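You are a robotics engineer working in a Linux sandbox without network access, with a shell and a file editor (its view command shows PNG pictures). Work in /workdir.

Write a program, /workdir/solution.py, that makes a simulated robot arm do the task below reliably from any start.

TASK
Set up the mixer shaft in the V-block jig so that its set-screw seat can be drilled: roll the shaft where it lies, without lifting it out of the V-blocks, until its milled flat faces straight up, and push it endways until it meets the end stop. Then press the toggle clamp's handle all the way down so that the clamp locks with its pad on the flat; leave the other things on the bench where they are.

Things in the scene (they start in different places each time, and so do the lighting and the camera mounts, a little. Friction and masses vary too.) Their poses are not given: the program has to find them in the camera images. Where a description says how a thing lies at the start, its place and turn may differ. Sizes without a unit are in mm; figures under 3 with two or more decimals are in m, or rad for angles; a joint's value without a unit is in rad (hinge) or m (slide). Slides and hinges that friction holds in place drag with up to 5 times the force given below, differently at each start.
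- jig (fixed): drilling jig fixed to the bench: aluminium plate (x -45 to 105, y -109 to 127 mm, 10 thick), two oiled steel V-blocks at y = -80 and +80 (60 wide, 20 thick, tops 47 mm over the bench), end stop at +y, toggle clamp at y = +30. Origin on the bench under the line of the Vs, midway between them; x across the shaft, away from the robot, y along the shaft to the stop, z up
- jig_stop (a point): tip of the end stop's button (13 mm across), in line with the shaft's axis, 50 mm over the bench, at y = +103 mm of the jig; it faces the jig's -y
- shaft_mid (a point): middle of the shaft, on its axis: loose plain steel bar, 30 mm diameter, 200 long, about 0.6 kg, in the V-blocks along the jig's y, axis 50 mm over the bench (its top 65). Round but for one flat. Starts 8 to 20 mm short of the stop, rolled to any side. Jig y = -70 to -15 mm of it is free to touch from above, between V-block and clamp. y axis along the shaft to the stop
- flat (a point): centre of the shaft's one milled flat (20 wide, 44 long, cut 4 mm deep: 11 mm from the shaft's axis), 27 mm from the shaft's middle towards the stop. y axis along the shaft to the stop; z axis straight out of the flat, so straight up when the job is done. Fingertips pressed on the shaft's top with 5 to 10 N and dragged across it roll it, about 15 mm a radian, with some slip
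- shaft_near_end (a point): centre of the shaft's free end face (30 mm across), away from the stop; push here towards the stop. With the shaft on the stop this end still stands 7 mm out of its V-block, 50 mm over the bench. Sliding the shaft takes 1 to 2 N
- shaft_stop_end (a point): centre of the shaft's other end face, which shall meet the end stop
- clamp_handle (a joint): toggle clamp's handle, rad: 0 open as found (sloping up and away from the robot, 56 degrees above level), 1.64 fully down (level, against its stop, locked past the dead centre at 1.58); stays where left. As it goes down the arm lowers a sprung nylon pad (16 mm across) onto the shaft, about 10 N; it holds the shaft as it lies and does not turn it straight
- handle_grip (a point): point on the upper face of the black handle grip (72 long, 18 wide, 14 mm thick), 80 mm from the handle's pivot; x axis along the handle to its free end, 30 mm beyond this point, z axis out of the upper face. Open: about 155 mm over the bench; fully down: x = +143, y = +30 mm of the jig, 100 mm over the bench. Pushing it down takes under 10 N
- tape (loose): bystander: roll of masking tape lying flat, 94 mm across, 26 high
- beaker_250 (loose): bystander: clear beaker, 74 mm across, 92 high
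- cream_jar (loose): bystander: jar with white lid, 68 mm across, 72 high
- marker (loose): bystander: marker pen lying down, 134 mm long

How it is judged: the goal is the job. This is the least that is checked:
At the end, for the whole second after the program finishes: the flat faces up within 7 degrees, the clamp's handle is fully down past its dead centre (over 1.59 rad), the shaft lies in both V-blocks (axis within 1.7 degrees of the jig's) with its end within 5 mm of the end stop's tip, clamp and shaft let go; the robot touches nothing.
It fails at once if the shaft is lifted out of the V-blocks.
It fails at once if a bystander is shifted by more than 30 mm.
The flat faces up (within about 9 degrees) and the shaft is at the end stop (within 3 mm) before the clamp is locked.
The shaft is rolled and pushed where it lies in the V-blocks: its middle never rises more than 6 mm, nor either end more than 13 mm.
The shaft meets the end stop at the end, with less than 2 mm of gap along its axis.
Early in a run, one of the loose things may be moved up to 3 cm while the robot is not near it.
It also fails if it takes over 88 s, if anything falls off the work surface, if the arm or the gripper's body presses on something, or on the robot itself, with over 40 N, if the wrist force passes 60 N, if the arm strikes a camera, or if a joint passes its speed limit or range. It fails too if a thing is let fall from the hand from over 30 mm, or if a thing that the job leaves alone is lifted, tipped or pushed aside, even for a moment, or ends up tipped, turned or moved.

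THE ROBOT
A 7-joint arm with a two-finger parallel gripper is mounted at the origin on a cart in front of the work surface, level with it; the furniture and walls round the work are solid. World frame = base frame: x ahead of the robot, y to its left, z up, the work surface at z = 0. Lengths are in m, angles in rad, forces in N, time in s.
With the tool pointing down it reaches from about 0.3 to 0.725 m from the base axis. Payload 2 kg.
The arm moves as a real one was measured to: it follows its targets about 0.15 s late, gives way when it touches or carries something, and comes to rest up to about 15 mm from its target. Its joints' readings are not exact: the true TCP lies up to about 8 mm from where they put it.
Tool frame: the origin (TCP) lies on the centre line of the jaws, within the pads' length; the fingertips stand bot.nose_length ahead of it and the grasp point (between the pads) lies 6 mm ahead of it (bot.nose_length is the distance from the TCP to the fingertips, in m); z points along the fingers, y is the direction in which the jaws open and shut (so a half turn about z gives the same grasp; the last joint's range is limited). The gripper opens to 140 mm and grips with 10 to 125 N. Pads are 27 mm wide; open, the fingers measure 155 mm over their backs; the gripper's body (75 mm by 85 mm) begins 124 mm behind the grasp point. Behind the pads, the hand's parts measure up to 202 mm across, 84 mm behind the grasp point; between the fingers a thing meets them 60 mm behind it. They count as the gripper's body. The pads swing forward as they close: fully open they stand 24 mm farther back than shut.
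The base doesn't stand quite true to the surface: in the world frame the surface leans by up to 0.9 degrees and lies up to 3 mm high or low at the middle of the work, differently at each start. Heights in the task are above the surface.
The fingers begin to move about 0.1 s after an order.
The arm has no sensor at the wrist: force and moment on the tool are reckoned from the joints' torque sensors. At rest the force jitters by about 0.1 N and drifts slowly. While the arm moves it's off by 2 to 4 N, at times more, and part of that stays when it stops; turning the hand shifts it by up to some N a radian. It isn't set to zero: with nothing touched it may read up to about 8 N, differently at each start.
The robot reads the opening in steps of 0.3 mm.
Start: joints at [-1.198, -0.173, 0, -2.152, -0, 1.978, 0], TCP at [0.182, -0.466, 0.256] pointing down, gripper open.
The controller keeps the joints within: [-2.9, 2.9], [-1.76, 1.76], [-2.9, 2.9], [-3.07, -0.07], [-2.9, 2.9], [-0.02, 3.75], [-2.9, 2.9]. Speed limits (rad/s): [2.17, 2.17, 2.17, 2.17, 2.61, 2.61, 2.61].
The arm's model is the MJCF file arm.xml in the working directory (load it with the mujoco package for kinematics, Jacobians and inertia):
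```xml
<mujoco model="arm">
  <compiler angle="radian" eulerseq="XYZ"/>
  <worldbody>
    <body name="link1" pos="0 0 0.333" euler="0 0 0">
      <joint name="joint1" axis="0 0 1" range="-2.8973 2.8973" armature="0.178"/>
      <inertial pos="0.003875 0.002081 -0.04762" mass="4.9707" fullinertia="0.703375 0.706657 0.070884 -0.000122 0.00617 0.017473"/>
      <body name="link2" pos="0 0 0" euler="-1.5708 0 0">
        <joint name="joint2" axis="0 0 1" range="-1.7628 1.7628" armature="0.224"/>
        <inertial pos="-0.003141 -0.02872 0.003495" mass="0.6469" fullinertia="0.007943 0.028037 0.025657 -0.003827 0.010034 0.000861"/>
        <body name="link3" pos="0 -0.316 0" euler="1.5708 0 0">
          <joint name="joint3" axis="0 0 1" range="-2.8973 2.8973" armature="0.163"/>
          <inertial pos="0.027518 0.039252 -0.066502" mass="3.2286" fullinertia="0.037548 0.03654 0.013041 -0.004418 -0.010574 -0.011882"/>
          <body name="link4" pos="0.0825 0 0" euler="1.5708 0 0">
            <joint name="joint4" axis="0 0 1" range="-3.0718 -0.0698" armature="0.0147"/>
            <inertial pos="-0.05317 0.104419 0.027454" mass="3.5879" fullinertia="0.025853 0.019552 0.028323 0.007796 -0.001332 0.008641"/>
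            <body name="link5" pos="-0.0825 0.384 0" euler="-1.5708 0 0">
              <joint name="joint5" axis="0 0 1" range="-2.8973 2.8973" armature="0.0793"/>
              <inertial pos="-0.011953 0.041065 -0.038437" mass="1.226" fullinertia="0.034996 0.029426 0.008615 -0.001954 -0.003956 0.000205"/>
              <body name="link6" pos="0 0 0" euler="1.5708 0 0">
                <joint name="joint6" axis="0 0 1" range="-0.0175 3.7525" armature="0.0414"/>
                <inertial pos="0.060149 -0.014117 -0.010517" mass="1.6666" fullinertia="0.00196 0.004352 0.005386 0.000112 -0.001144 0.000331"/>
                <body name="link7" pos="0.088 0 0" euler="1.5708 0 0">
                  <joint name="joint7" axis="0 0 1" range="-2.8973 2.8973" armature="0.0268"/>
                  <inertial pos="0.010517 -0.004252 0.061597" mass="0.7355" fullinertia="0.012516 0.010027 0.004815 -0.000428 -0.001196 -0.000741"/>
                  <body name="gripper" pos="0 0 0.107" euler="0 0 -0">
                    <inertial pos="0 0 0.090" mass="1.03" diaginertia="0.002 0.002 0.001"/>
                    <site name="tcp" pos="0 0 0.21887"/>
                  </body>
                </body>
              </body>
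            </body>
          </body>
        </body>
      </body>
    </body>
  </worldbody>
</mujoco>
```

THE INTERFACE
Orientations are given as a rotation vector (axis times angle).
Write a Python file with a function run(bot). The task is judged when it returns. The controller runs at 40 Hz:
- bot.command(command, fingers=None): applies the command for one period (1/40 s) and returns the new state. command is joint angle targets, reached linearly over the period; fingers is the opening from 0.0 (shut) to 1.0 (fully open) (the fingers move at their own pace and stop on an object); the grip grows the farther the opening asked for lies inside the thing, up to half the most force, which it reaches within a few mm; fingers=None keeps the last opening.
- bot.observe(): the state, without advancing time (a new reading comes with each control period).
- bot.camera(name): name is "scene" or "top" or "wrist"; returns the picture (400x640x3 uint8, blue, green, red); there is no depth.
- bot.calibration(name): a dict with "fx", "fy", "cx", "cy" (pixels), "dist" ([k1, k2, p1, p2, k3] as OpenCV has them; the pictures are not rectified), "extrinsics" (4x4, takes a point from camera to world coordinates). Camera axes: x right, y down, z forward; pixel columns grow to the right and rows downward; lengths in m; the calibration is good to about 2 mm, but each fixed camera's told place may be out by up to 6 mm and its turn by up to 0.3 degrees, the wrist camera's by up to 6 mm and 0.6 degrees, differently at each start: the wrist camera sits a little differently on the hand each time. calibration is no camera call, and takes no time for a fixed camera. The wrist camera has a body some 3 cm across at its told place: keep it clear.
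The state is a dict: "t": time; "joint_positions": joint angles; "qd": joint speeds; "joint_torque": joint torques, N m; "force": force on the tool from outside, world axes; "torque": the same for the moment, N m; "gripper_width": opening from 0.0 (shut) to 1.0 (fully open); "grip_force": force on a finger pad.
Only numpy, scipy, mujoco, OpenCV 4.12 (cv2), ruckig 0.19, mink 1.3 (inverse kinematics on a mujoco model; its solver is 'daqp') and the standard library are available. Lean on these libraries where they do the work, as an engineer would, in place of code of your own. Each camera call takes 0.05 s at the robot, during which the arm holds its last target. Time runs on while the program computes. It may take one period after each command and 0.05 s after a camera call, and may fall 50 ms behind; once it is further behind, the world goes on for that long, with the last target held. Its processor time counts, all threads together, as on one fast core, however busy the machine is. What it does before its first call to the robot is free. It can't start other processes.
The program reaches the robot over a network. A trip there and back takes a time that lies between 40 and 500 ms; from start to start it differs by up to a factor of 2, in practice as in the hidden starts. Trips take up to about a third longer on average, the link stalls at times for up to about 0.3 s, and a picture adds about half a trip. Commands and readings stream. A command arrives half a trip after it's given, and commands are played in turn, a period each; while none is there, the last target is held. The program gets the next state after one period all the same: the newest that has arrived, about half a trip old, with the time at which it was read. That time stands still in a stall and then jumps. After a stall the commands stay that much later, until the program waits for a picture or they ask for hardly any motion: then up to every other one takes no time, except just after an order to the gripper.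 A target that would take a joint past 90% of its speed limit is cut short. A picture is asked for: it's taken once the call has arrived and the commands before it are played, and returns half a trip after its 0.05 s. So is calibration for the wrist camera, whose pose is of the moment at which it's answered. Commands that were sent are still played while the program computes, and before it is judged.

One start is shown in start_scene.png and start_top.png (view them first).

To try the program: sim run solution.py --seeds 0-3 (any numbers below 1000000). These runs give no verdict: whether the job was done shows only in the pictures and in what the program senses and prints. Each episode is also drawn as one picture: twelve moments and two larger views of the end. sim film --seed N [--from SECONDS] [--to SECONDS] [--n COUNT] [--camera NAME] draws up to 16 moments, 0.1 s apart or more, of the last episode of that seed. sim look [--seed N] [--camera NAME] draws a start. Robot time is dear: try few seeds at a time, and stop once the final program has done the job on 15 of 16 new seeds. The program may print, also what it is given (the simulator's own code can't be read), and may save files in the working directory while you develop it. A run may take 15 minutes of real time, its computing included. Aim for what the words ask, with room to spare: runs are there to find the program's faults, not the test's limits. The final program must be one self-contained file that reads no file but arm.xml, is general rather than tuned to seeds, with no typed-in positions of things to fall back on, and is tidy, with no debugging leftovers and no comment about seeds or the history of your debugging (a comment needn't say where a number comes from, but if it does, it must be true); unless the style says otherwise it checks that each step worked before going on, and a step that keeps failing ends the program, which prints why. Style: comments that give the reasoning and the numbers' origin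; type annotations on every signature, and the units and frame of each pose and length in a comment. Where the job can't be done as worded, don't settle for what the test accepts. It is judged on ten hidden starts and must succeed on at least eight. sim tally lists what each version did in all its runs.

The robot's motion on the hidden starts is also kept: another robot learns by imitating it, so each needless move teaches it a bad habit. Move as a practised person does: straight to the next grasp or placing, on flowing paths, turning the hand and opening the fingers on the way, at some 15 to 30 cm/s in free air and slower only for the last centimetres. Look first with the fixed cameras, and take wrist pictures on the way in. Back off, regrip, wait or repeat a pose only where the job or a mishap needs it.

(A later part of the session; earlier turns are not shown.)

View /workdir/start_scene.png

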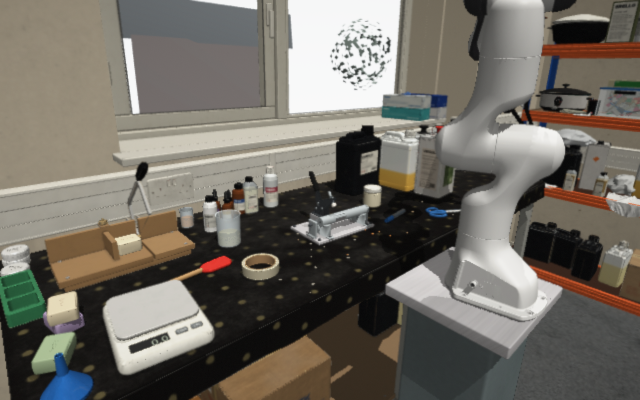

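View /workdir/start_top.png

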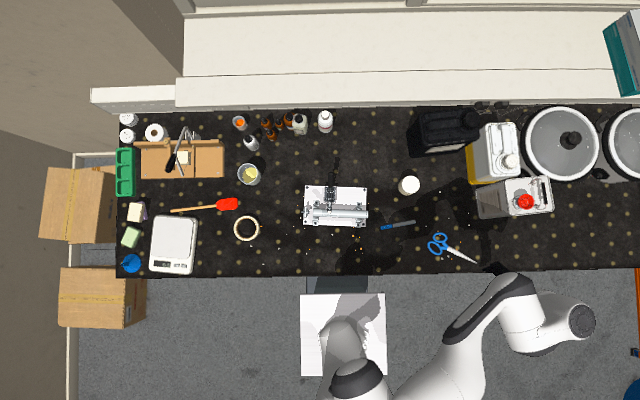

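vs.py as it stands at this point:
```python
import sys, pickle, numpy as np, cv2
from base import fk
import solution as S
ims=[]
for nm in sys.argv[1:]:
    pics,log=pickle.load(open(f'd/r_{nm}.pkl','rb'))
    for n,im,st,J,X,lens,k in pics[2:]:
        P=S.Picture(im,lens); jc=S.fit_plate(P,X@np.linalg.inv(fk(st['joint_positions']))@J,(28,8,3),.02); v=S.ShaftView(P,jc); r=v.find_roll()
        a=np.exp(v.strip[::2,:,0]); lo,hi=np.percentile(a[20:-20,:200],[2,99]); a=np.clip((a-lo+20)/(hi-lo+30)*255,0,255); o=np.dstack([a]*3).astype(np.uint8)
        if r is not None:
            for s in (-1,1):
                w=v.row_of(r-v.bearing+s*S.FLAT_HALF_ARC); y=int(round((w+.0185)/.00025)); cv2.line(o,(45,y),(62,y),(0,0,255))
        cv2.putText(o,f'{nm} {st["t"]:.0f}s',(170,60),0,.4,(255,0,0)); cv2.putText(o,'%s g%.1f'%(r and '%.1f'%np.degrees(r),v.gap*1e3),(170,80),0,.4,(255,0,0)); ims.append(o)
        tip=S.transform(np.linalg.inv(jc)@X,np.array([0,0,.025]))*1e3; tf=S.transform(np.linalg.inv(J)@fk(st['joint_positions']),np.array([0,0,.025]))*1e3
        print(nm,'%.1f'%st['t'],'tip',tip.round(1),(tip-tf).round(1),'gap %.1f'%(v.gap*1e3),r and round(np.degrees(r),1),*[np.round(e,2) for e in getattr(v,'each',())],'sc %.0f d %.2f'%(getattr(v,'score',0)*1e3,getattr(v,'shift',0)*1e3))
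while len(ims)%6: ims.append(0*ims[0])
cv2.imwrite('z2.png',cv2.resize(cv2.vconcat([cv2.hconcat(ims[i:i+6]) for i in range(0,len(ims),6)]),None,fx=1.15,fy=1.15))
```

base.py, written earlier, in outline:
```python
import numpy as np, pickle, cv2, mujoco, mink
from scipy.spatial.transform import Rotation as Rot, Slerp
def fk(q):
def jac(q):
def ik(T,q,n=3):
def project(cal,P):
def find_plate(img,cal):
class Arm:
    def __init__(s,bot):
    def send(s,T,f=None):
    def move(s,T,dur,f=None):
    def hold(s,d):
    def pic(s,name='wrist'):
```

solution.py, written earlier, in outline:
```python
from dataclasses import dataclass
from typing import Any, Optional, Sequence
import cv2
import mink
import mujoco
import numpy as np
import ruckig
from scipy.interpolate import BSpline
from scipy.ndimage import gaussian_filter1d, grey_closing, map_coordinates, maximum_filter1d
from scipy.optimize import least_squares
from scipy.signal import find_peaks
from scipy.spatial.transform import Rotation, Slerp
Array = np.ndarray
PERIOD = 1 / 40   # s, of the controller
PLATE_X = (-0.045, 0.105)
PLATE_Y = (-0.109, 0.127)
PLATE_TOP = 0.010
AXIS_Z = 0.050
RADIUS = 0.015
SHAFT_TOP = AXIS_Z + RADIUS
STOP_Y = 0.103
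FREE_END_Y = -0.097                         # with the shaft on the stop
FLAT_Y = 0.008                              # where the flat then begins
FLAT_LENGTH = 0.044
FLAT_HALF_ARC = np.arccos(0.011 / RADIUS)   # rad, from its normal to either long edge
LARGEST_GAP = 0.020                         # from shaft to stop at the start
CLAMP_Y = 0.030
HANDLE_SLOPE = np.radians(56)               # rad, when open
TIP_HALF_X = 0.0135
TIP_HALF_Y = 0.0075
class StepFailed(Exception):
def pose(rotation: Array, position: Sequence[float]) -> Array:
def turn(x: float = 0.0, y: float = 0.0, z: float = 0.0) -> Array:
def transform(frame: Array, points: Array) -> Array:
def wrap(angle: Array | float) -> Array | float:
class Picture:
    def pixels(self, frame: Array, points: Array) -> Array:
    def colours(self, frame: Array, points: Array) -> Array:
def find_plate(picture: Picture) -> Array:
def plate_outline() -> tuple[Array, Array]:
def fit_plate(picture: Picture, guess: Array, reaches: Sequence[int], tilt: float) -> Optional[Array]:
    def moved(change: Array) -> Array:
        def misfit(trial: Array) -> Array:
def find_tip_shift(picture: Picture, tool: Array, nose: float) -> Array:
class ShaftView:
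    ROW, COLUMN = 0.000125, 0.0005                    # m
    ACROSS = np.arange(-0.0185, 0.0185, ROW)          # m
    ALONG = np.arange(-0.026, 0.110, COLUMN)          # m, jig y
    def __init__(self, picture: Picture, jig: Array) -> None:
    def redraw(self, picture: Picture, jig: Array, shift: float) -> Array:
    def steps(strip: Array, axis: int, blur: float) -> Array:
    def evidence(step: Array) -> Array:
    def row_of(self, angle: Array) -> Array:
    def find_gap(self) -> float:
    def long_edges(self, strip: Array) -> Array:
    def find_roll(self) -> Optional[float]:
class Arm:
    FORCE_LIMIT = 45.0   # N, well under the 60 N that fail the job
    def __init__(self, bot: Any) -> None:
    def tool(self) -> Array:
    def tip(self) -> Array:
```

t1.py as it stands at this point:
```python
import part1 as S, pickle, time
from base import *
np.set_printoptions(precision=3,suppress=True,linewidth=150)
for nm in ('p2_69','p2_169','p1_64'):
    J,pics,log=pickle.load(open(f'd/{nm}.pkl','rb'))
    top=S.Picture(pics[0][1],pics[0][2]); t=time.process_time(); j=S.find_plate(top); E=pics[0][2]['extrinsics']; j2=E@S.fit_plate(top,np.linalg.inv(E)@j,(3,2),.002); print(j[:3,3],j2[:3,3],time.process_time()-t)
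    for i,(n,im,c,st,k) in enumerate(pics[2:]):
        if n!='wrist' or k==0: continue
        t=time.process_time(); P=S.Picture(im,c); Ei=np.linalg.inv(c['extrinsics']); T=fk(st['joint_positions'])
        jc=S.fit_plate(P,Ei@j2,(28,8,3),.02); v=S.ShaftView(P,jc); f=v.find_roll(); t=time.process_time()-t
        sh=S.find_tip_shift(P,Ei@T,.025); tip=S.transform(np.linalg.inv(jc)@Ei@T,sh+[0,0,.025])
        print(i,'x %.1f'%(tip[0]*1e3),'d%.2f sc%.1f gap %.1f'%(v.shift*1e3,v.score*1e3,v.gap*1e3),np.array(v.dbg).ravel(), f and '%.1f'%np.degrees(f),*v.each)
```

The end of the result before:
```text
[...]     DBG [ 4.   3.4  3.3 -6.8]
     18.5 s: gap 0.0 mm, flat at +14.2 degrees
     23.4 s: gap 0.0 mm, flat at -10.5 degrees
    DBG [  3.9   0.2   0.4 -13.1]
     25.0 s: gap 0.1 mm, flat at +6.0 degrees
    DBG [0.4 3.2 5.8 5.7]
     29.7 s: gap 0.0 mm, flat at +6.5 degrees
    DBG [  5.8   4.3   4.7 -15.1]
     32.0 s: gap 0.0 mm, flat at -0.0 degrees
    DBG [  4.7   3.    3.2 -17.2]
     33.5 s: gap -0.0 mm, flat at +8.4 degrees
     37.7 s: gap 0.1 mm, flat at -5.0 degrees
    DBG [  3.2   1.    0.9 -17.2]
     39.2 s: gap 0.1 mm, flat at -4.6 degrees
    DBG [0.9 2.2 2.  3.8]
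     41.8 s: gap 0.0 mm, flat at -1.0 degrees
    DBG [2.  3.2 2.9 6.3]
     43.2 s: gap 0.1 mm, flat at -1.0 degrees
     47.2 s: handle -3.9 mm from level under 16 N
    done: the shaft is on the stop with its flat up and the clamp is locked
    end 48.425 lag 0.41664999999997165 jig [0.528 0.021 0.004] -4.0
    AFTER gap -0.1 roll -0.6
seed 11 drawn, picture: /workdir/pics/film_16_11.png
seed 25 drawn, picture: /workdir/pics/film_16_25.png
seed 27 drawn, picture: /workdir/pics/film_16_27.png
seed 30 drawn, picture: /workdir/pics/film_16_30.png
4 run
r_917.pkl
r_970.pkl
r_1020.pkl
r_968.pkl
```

```bash
cd /workdir; python vs.py 968 917 | cut -c1-10,45-; cp z2.png za.png;  python vs.py 970 1020 | cut -c1-10,45-
```

View /workdir/za.png

View /workdir/z2.png

```text
968 8.9 ti0.6] gap -0.2 83.2 [83.25 74.75] [0.22 0.06] sc 10 d 0.00
968 13.6 t 0.4] gap -0.2 8.1 [14.25  5.25] [0.03 0.13] sc 20 d 0.00
968 15.5 t 0.3] gap -0.2 13.4 [14.5   3.25] [0.13 0.12] sc 21 d 0.00
968 20.2 t 0.3] gap -0.3 4.1 [3.5  9.25] [0.13 0.13] sc 18 d 0.00
968 22.0 t 0.3] gap -0.2 4.3 [3.25 9.  ] [0.09 0.13] sc 19 d 0.00
968 24.5 t 0.5] gap -0.3 -2.5 [-1.75 -4.5 ] [0.16 0.13] sc 18 d 0.00
968 26.2 t-0. ] gap 0.1 7.2 [ 6.25 15.  ] [0.15 0.21] sc 19 d 0.00
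968 31.1 t 0.3] gap -0.1 3.2 [3.25 3.  ] [0.16 0.09] sc 18 d 0.00
968 32.7 t 0.3] gap -0.2 -0.1 [-0.25  0.5 ] [0.15 0.13] sc 19 d 0.00
968 34.5 t-0.1] gap -0.2 -1.9 [-0.   -5.75] [0.16 0.14] sc 21 d 0.00
968 42.8 t-0.2] gap -0.0 -0.5 [ 0.25 -3.25] [0.15 0.1 ] sc 20 d 0.00
917 9.3 ti1.7] gap -0.3 -40.6 [-43.  -39.5] [0.14 0.06] sc 15 d 0.00
917 13.3 t-0. ] gap 0.2 -3.4 [-4.25 -2.5 ] [0.08 0.14] sc 19 d 0.00
917 15.6 t-0.2] gap 0.4 -46.8 [-47.75 -46.25] [0.11 0.05] sc 13 d 0.00
917 20.1 t-0.2] gap 0.9 -0.3 [ 3.25 -3.25] [0.07 0.13] sc 16 d 0.00
917 21.7 t-0.3] gap 0.7 None sc 0 d 0.00
917 26.3 t 0.4] gap 0.1 None sc 0 d 0.00
917 31.5 t 0.3] gap 0.2 -6.8 [-6.  -8.5] [0.34 0.29] sc 36 d 0.00
917 36.5 t-0.1] gap 0.1 -8.2 [-7.5 -9.5] [0.33 0.31] sc 37 d 0.00
917 39.0 t 0.4] gap 0.1 11.9 [13. 10.] [0.06 0.25] sc 24 d 0.00
917 45.3 t 0.6] gap 0.1 11.5 [11. 16.] [0.33 0.15] sc 31 d 0.00
917 47.1 t 0.5] gap 0.1 0.4 [ 1.25 -2.75] [0.34 0.25] sc 30 d 0.00
917 48.9 t 0.3] gap -0.3 -7.8 [ -7.   -10.75] [0.09 0.05] sc 31 d 0.00
917 53.0 t-0. ] gap -0.0 10.2 [ 9.5  14.25] [0.35 0.18] sc 33 d 0.00
917 56.2 t 0.1] gap 0.1 3.5 [4. 1.] [0.31 0.25] sc 29 d 0.00
917 57.8 t 0.2] gap 0.0 -0.4 [ 0. -2.] [0.35 0.25] sc 33 d 0.00
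917 59.5 t-0.2] gap -0.1 -0.4 [-0.   -1.25] [0.31 0.21] sc 32 d 0.00
917 67.6 t ] gap -0.1 -1.3 [ 0.25 -5.  ] [0.35 0.22] sc 32 d 0.00
970 9.2 ti1.2] gap -0.3 None sc 0 d 0.00
970 14.1 t 0.2] gap 0.0 -16.6 [-17.25 -15.5 ] [0.21 0.18] sc 38 d 0.00
970 18.1 t-0.1] gap -0.1 21.8 [21.75 25.75] [0.22 0.21] sc 19 d 0.00
970 23.9 t 0.3] gap -0.2 5.2 [5.25 5.  ] [0.14 0.12] sc 34 d 0.00
970 25.7 t 0.4] gap -0.2 -5.5 [-6.25 -4.25] [0.2  0.13] sc 33 d 0.00
970 27.7 t 0.1] gap -0.1 6.8 [7.25 4.5 ] [0.15 0.12] sc 31 d 0.00
970 32.8 t 0.5] gap -0.2 6.0 [6.   6.25] [0.16 0.09] sc 31 d 0.00
970 35.5 t 0.6] gap -0.2 3.1 [2.75 4.5 ] [0.18 0.17] sc 35 d 0.00
970 37.1 t 0.4] gap -0.1 -4.9 [-6.25 -0.25] [0.19 0.15] sc 32 d 0.00
970 39.0 t 0.1] gap -0.2 -5.5 [-6.5 -3.5] [0.18 0.11] sc 32 d 0.00
970 42.1 t 0.1] gap -0.1 2.7 [3.   1.25] [0.16 0.13] sc 32 d 0.00
970 43.8 t 0.5] gap -0.2 3.1 [3.5  1.25] [0.14 0.13] sc 32 d 0.00
970 48.8 t 0.5] gap -0.3 -4.2 [-5.25 -0.25] [0.16 0.15] sc 34 d 0.00
970 50.6 t 0.1] gap -0.2 1.9 [2.   1.75] [0.15 0.15] sc 33 d 0.00
970 52.3 t-0.2] gap -0.2 -1.8 [-1.75 -1.75] [0.15 0.11] sc 32 d 0.00
970 60.4 t 0. ] gap -0.1 3.5 [3.5 3.5] [0.16 0.15] sc 29 d 0.00
1020 8.3 t 0.6] gap 0.1 -84.2 [-74.75 -84.25] [0.35 0.17] sc 13 d 0.00
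1020 11.6   0.2] gap 0.0 -47.7 [-45. -48.] [0.38 0.43] sc 35 d 0.00
1020 15.7   0.3] gap -0.1 2.5 [2.5 2.5] [0.28 0.29] sc 35 d 0.00
1020 17.0   0.4] gap -0.0 0.4 [ 0.75 -0.75] [0.34 0.33] sc 35 d 0.00
1020 18.5   0.2] gap 0.0 14.2 [13.5  16.75] [0.09 0.36] sc 35 d 0.00
1020 23.4   0.1] gap 0.0 -10.5 [ -9.75 -11.5 ] [0.38 0.38] sc 41 d 0.00
1020 25.0  -0.1] gap 0.1 6.0 [6.25 4.75] [0.35 0.29] sc 39 d 0.00
1020 29.7   0.3] gap 0.0 6.5 [6.75 5.25] [0.38 0.26] sc 39 d 0.00
1020 32.0   0.3] gap 0.0 -0.0 [ 0.5 -2. ] [0.34 0.36] sc 39 d 0.00
1020 33.5 .1] gap -0.0 8.4 [ 6.75 16.5 ] [0.1  0.39] sc 35 d 0.00
1020 37.7   0.1] gap 0.1 -5.0 [-4.75 -5.5 ] [0.31 0.36] sc 37 d 0.00
1020 39.2  -0.1] gap 0.1 -4.6 [-4.25 -5.25] [0.4  0.36] sc 37 d 0.00
1020 41.8  -0.1] gap 0.0 -1.0 [-0.25 -3.  ] [0.32 0.37] sc 37 d 0.00
1020 43.2  -0.1] gap 0.1 -1.0 [-0.25 -2.75] [0.36 0.37] sc 37 d 0.00
1020 50.8  -0.1] gap -0.1 9.4 [ 7.25 16.25] [0.08 0.33] sc 33 d 0.00
```

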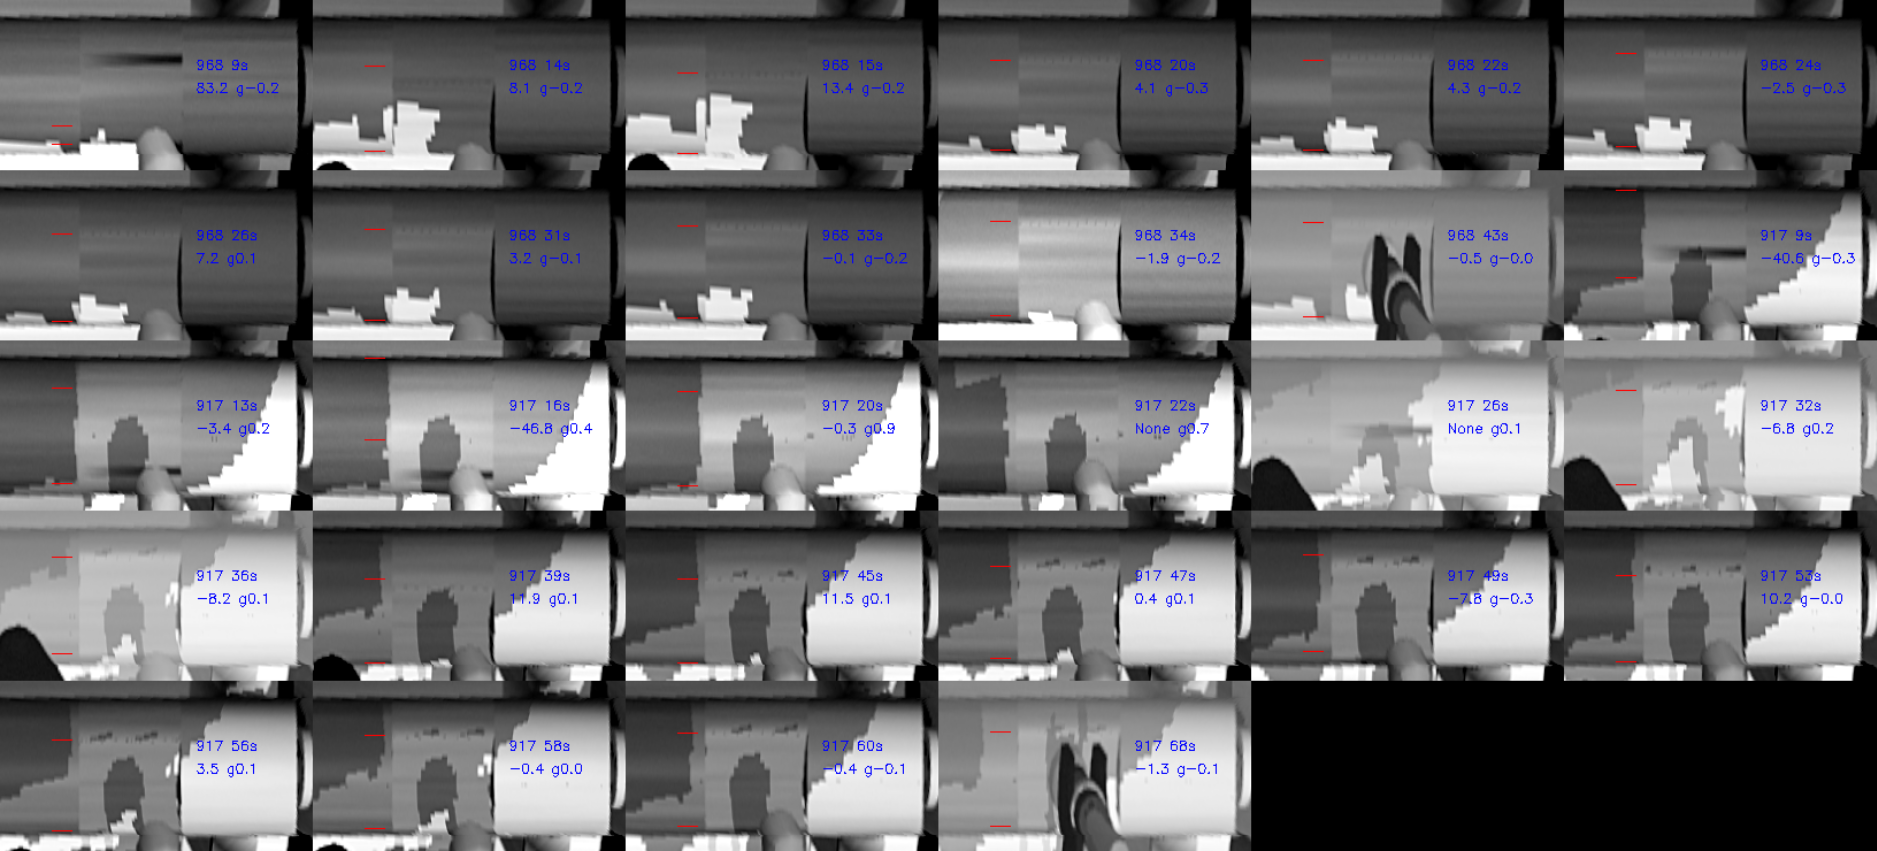

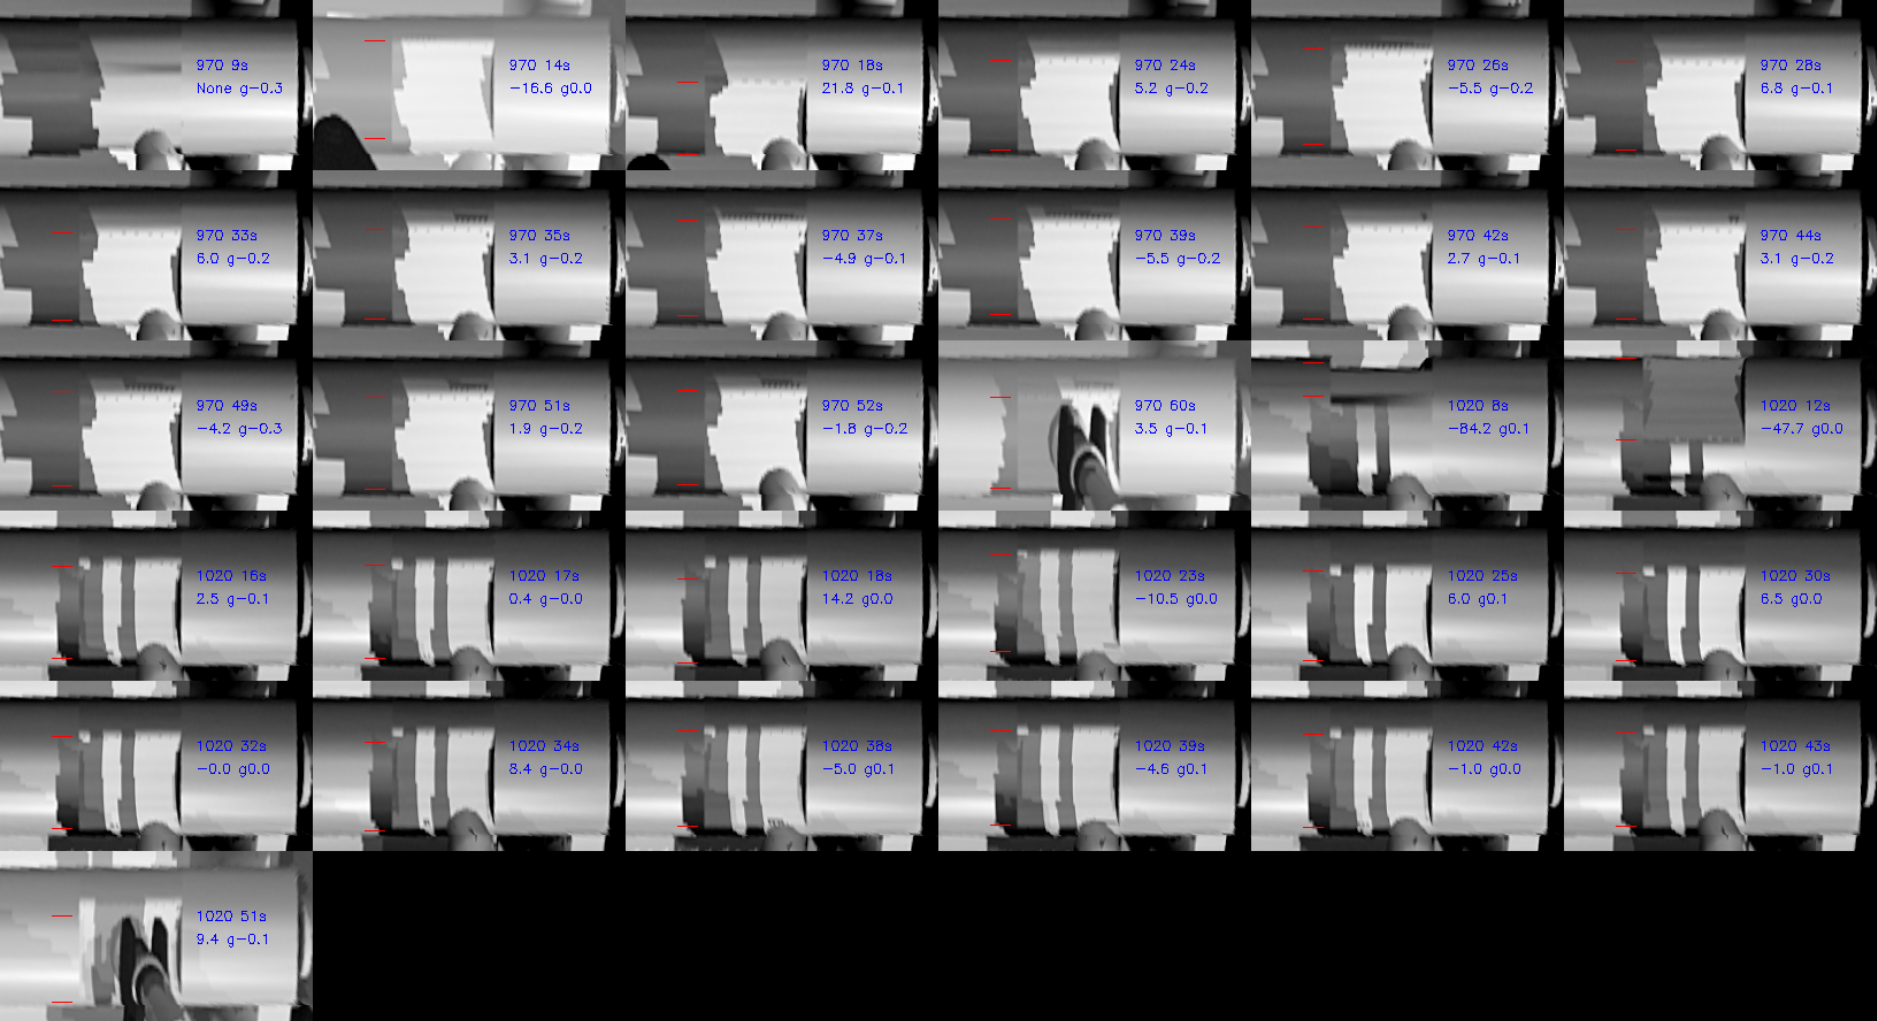

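```bash
cd /workdir; cat > ds.py <<'E'
import pickle, numpy as np, glob, sys
from base import fk
import solution as S
D=[]
for nm in ('p2_69','p2_169'):
    J,pics,log=pickle.load(open(f'd/{nm}.pkl','rb'))
    for i,(n,im,c,st,k) in enumerate(pics[3:]):
        P=S.Picture(im,c); Ei=np.linalg.inv(c['extrinsics']); jc=S.fit_plate(P,Ei@J,(8,3),.02); D.append((nm,st['t'],im,c,jc,S.transform(np.linalg.inv(jc)@Ei@fk(st['joint_positions']),np.array([0.003,0,.025]))))
for f in sorted(glob.glob('d/r_*.pkl')):
    pics,log=pickle.load(open(f,'rb'))
    for n,im,st,J,X,lens,k in pics[2:-1]:
        P=S.Picture(im,lens); jc=S.fit_plate(P,X@np.linalg.inv(fk(st['joint_positions']))@J,(28,8,3),.02); D.append((f[4:-4],st['t'],im,lens,jc,S.transform(np.linalg.inv(jc)@X,np.array([0,0,.025]))))
pickle.dump(D,open('d/set.pkl','wb')); print(len(D))
E
python ds.py; cat > t4.py <<'E'
import pickle, numpy as np, cv2, solution as S
from scipy.ndimage import *
D=pickle.load(open('d/set.pkl','rb')); ims=[]
for nm,t in [('968',13.6),('968',20.2),('917',9.3),('917',13.3),('917',20.1),('917',26.3),('917',31.5),('917',48.9),('970',9.2),('970',25.7),('970',37.1),('1020',8.3),('1020',18.5),('1064',16.4),('1064',8.3),('947',8.3),('947',14.3),('1168',21.2),('1145',16.8),('972',15.7)]:
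    d=min((d for d in D if d[0]==nm),key=lambda d:abs(d[1]-t)); v=S.ShaftView(S.Picture(d[2],d[3]),d[4]); s=v.strip[::2,30:186]
    a=np.dstack([np.clip((s[...,0]-np.median(s[...,0]))*250+128,0,255)]*3)
    h=gaussian_filter(s[...,1:],(2,1.5,0)); h=h-np.median(h[20:-20,:30],axis=(0,1)); h=np.clip(128+np.dstack([-h[...,0]-h[...,1]/2,h[...,1],h[...,0]-h[...,1]/2])*2000,0,255)
    th=grey_closing(s[...,0],size=(1,7))-s[...,0]
    o=cv2.hconcat([a,h,np.dstack([np.clip(th*1000,0,255)]*3).astype(a.dtype)]).astype(np.uint8); cv2.putText(o,f'{nm} {t}',(2,12),0,.4,(0,0,255)); ims.append(o)
cv2.imwrite('z.png',cv2.resize(cv2.vconcat([cv2.hconcat(ims[i:i+4]) for i in range(0,20,4)]),None,fx=1.05,fy=1.5))
E
python t4.py
```

View /workdir/z.png

```text
146
```

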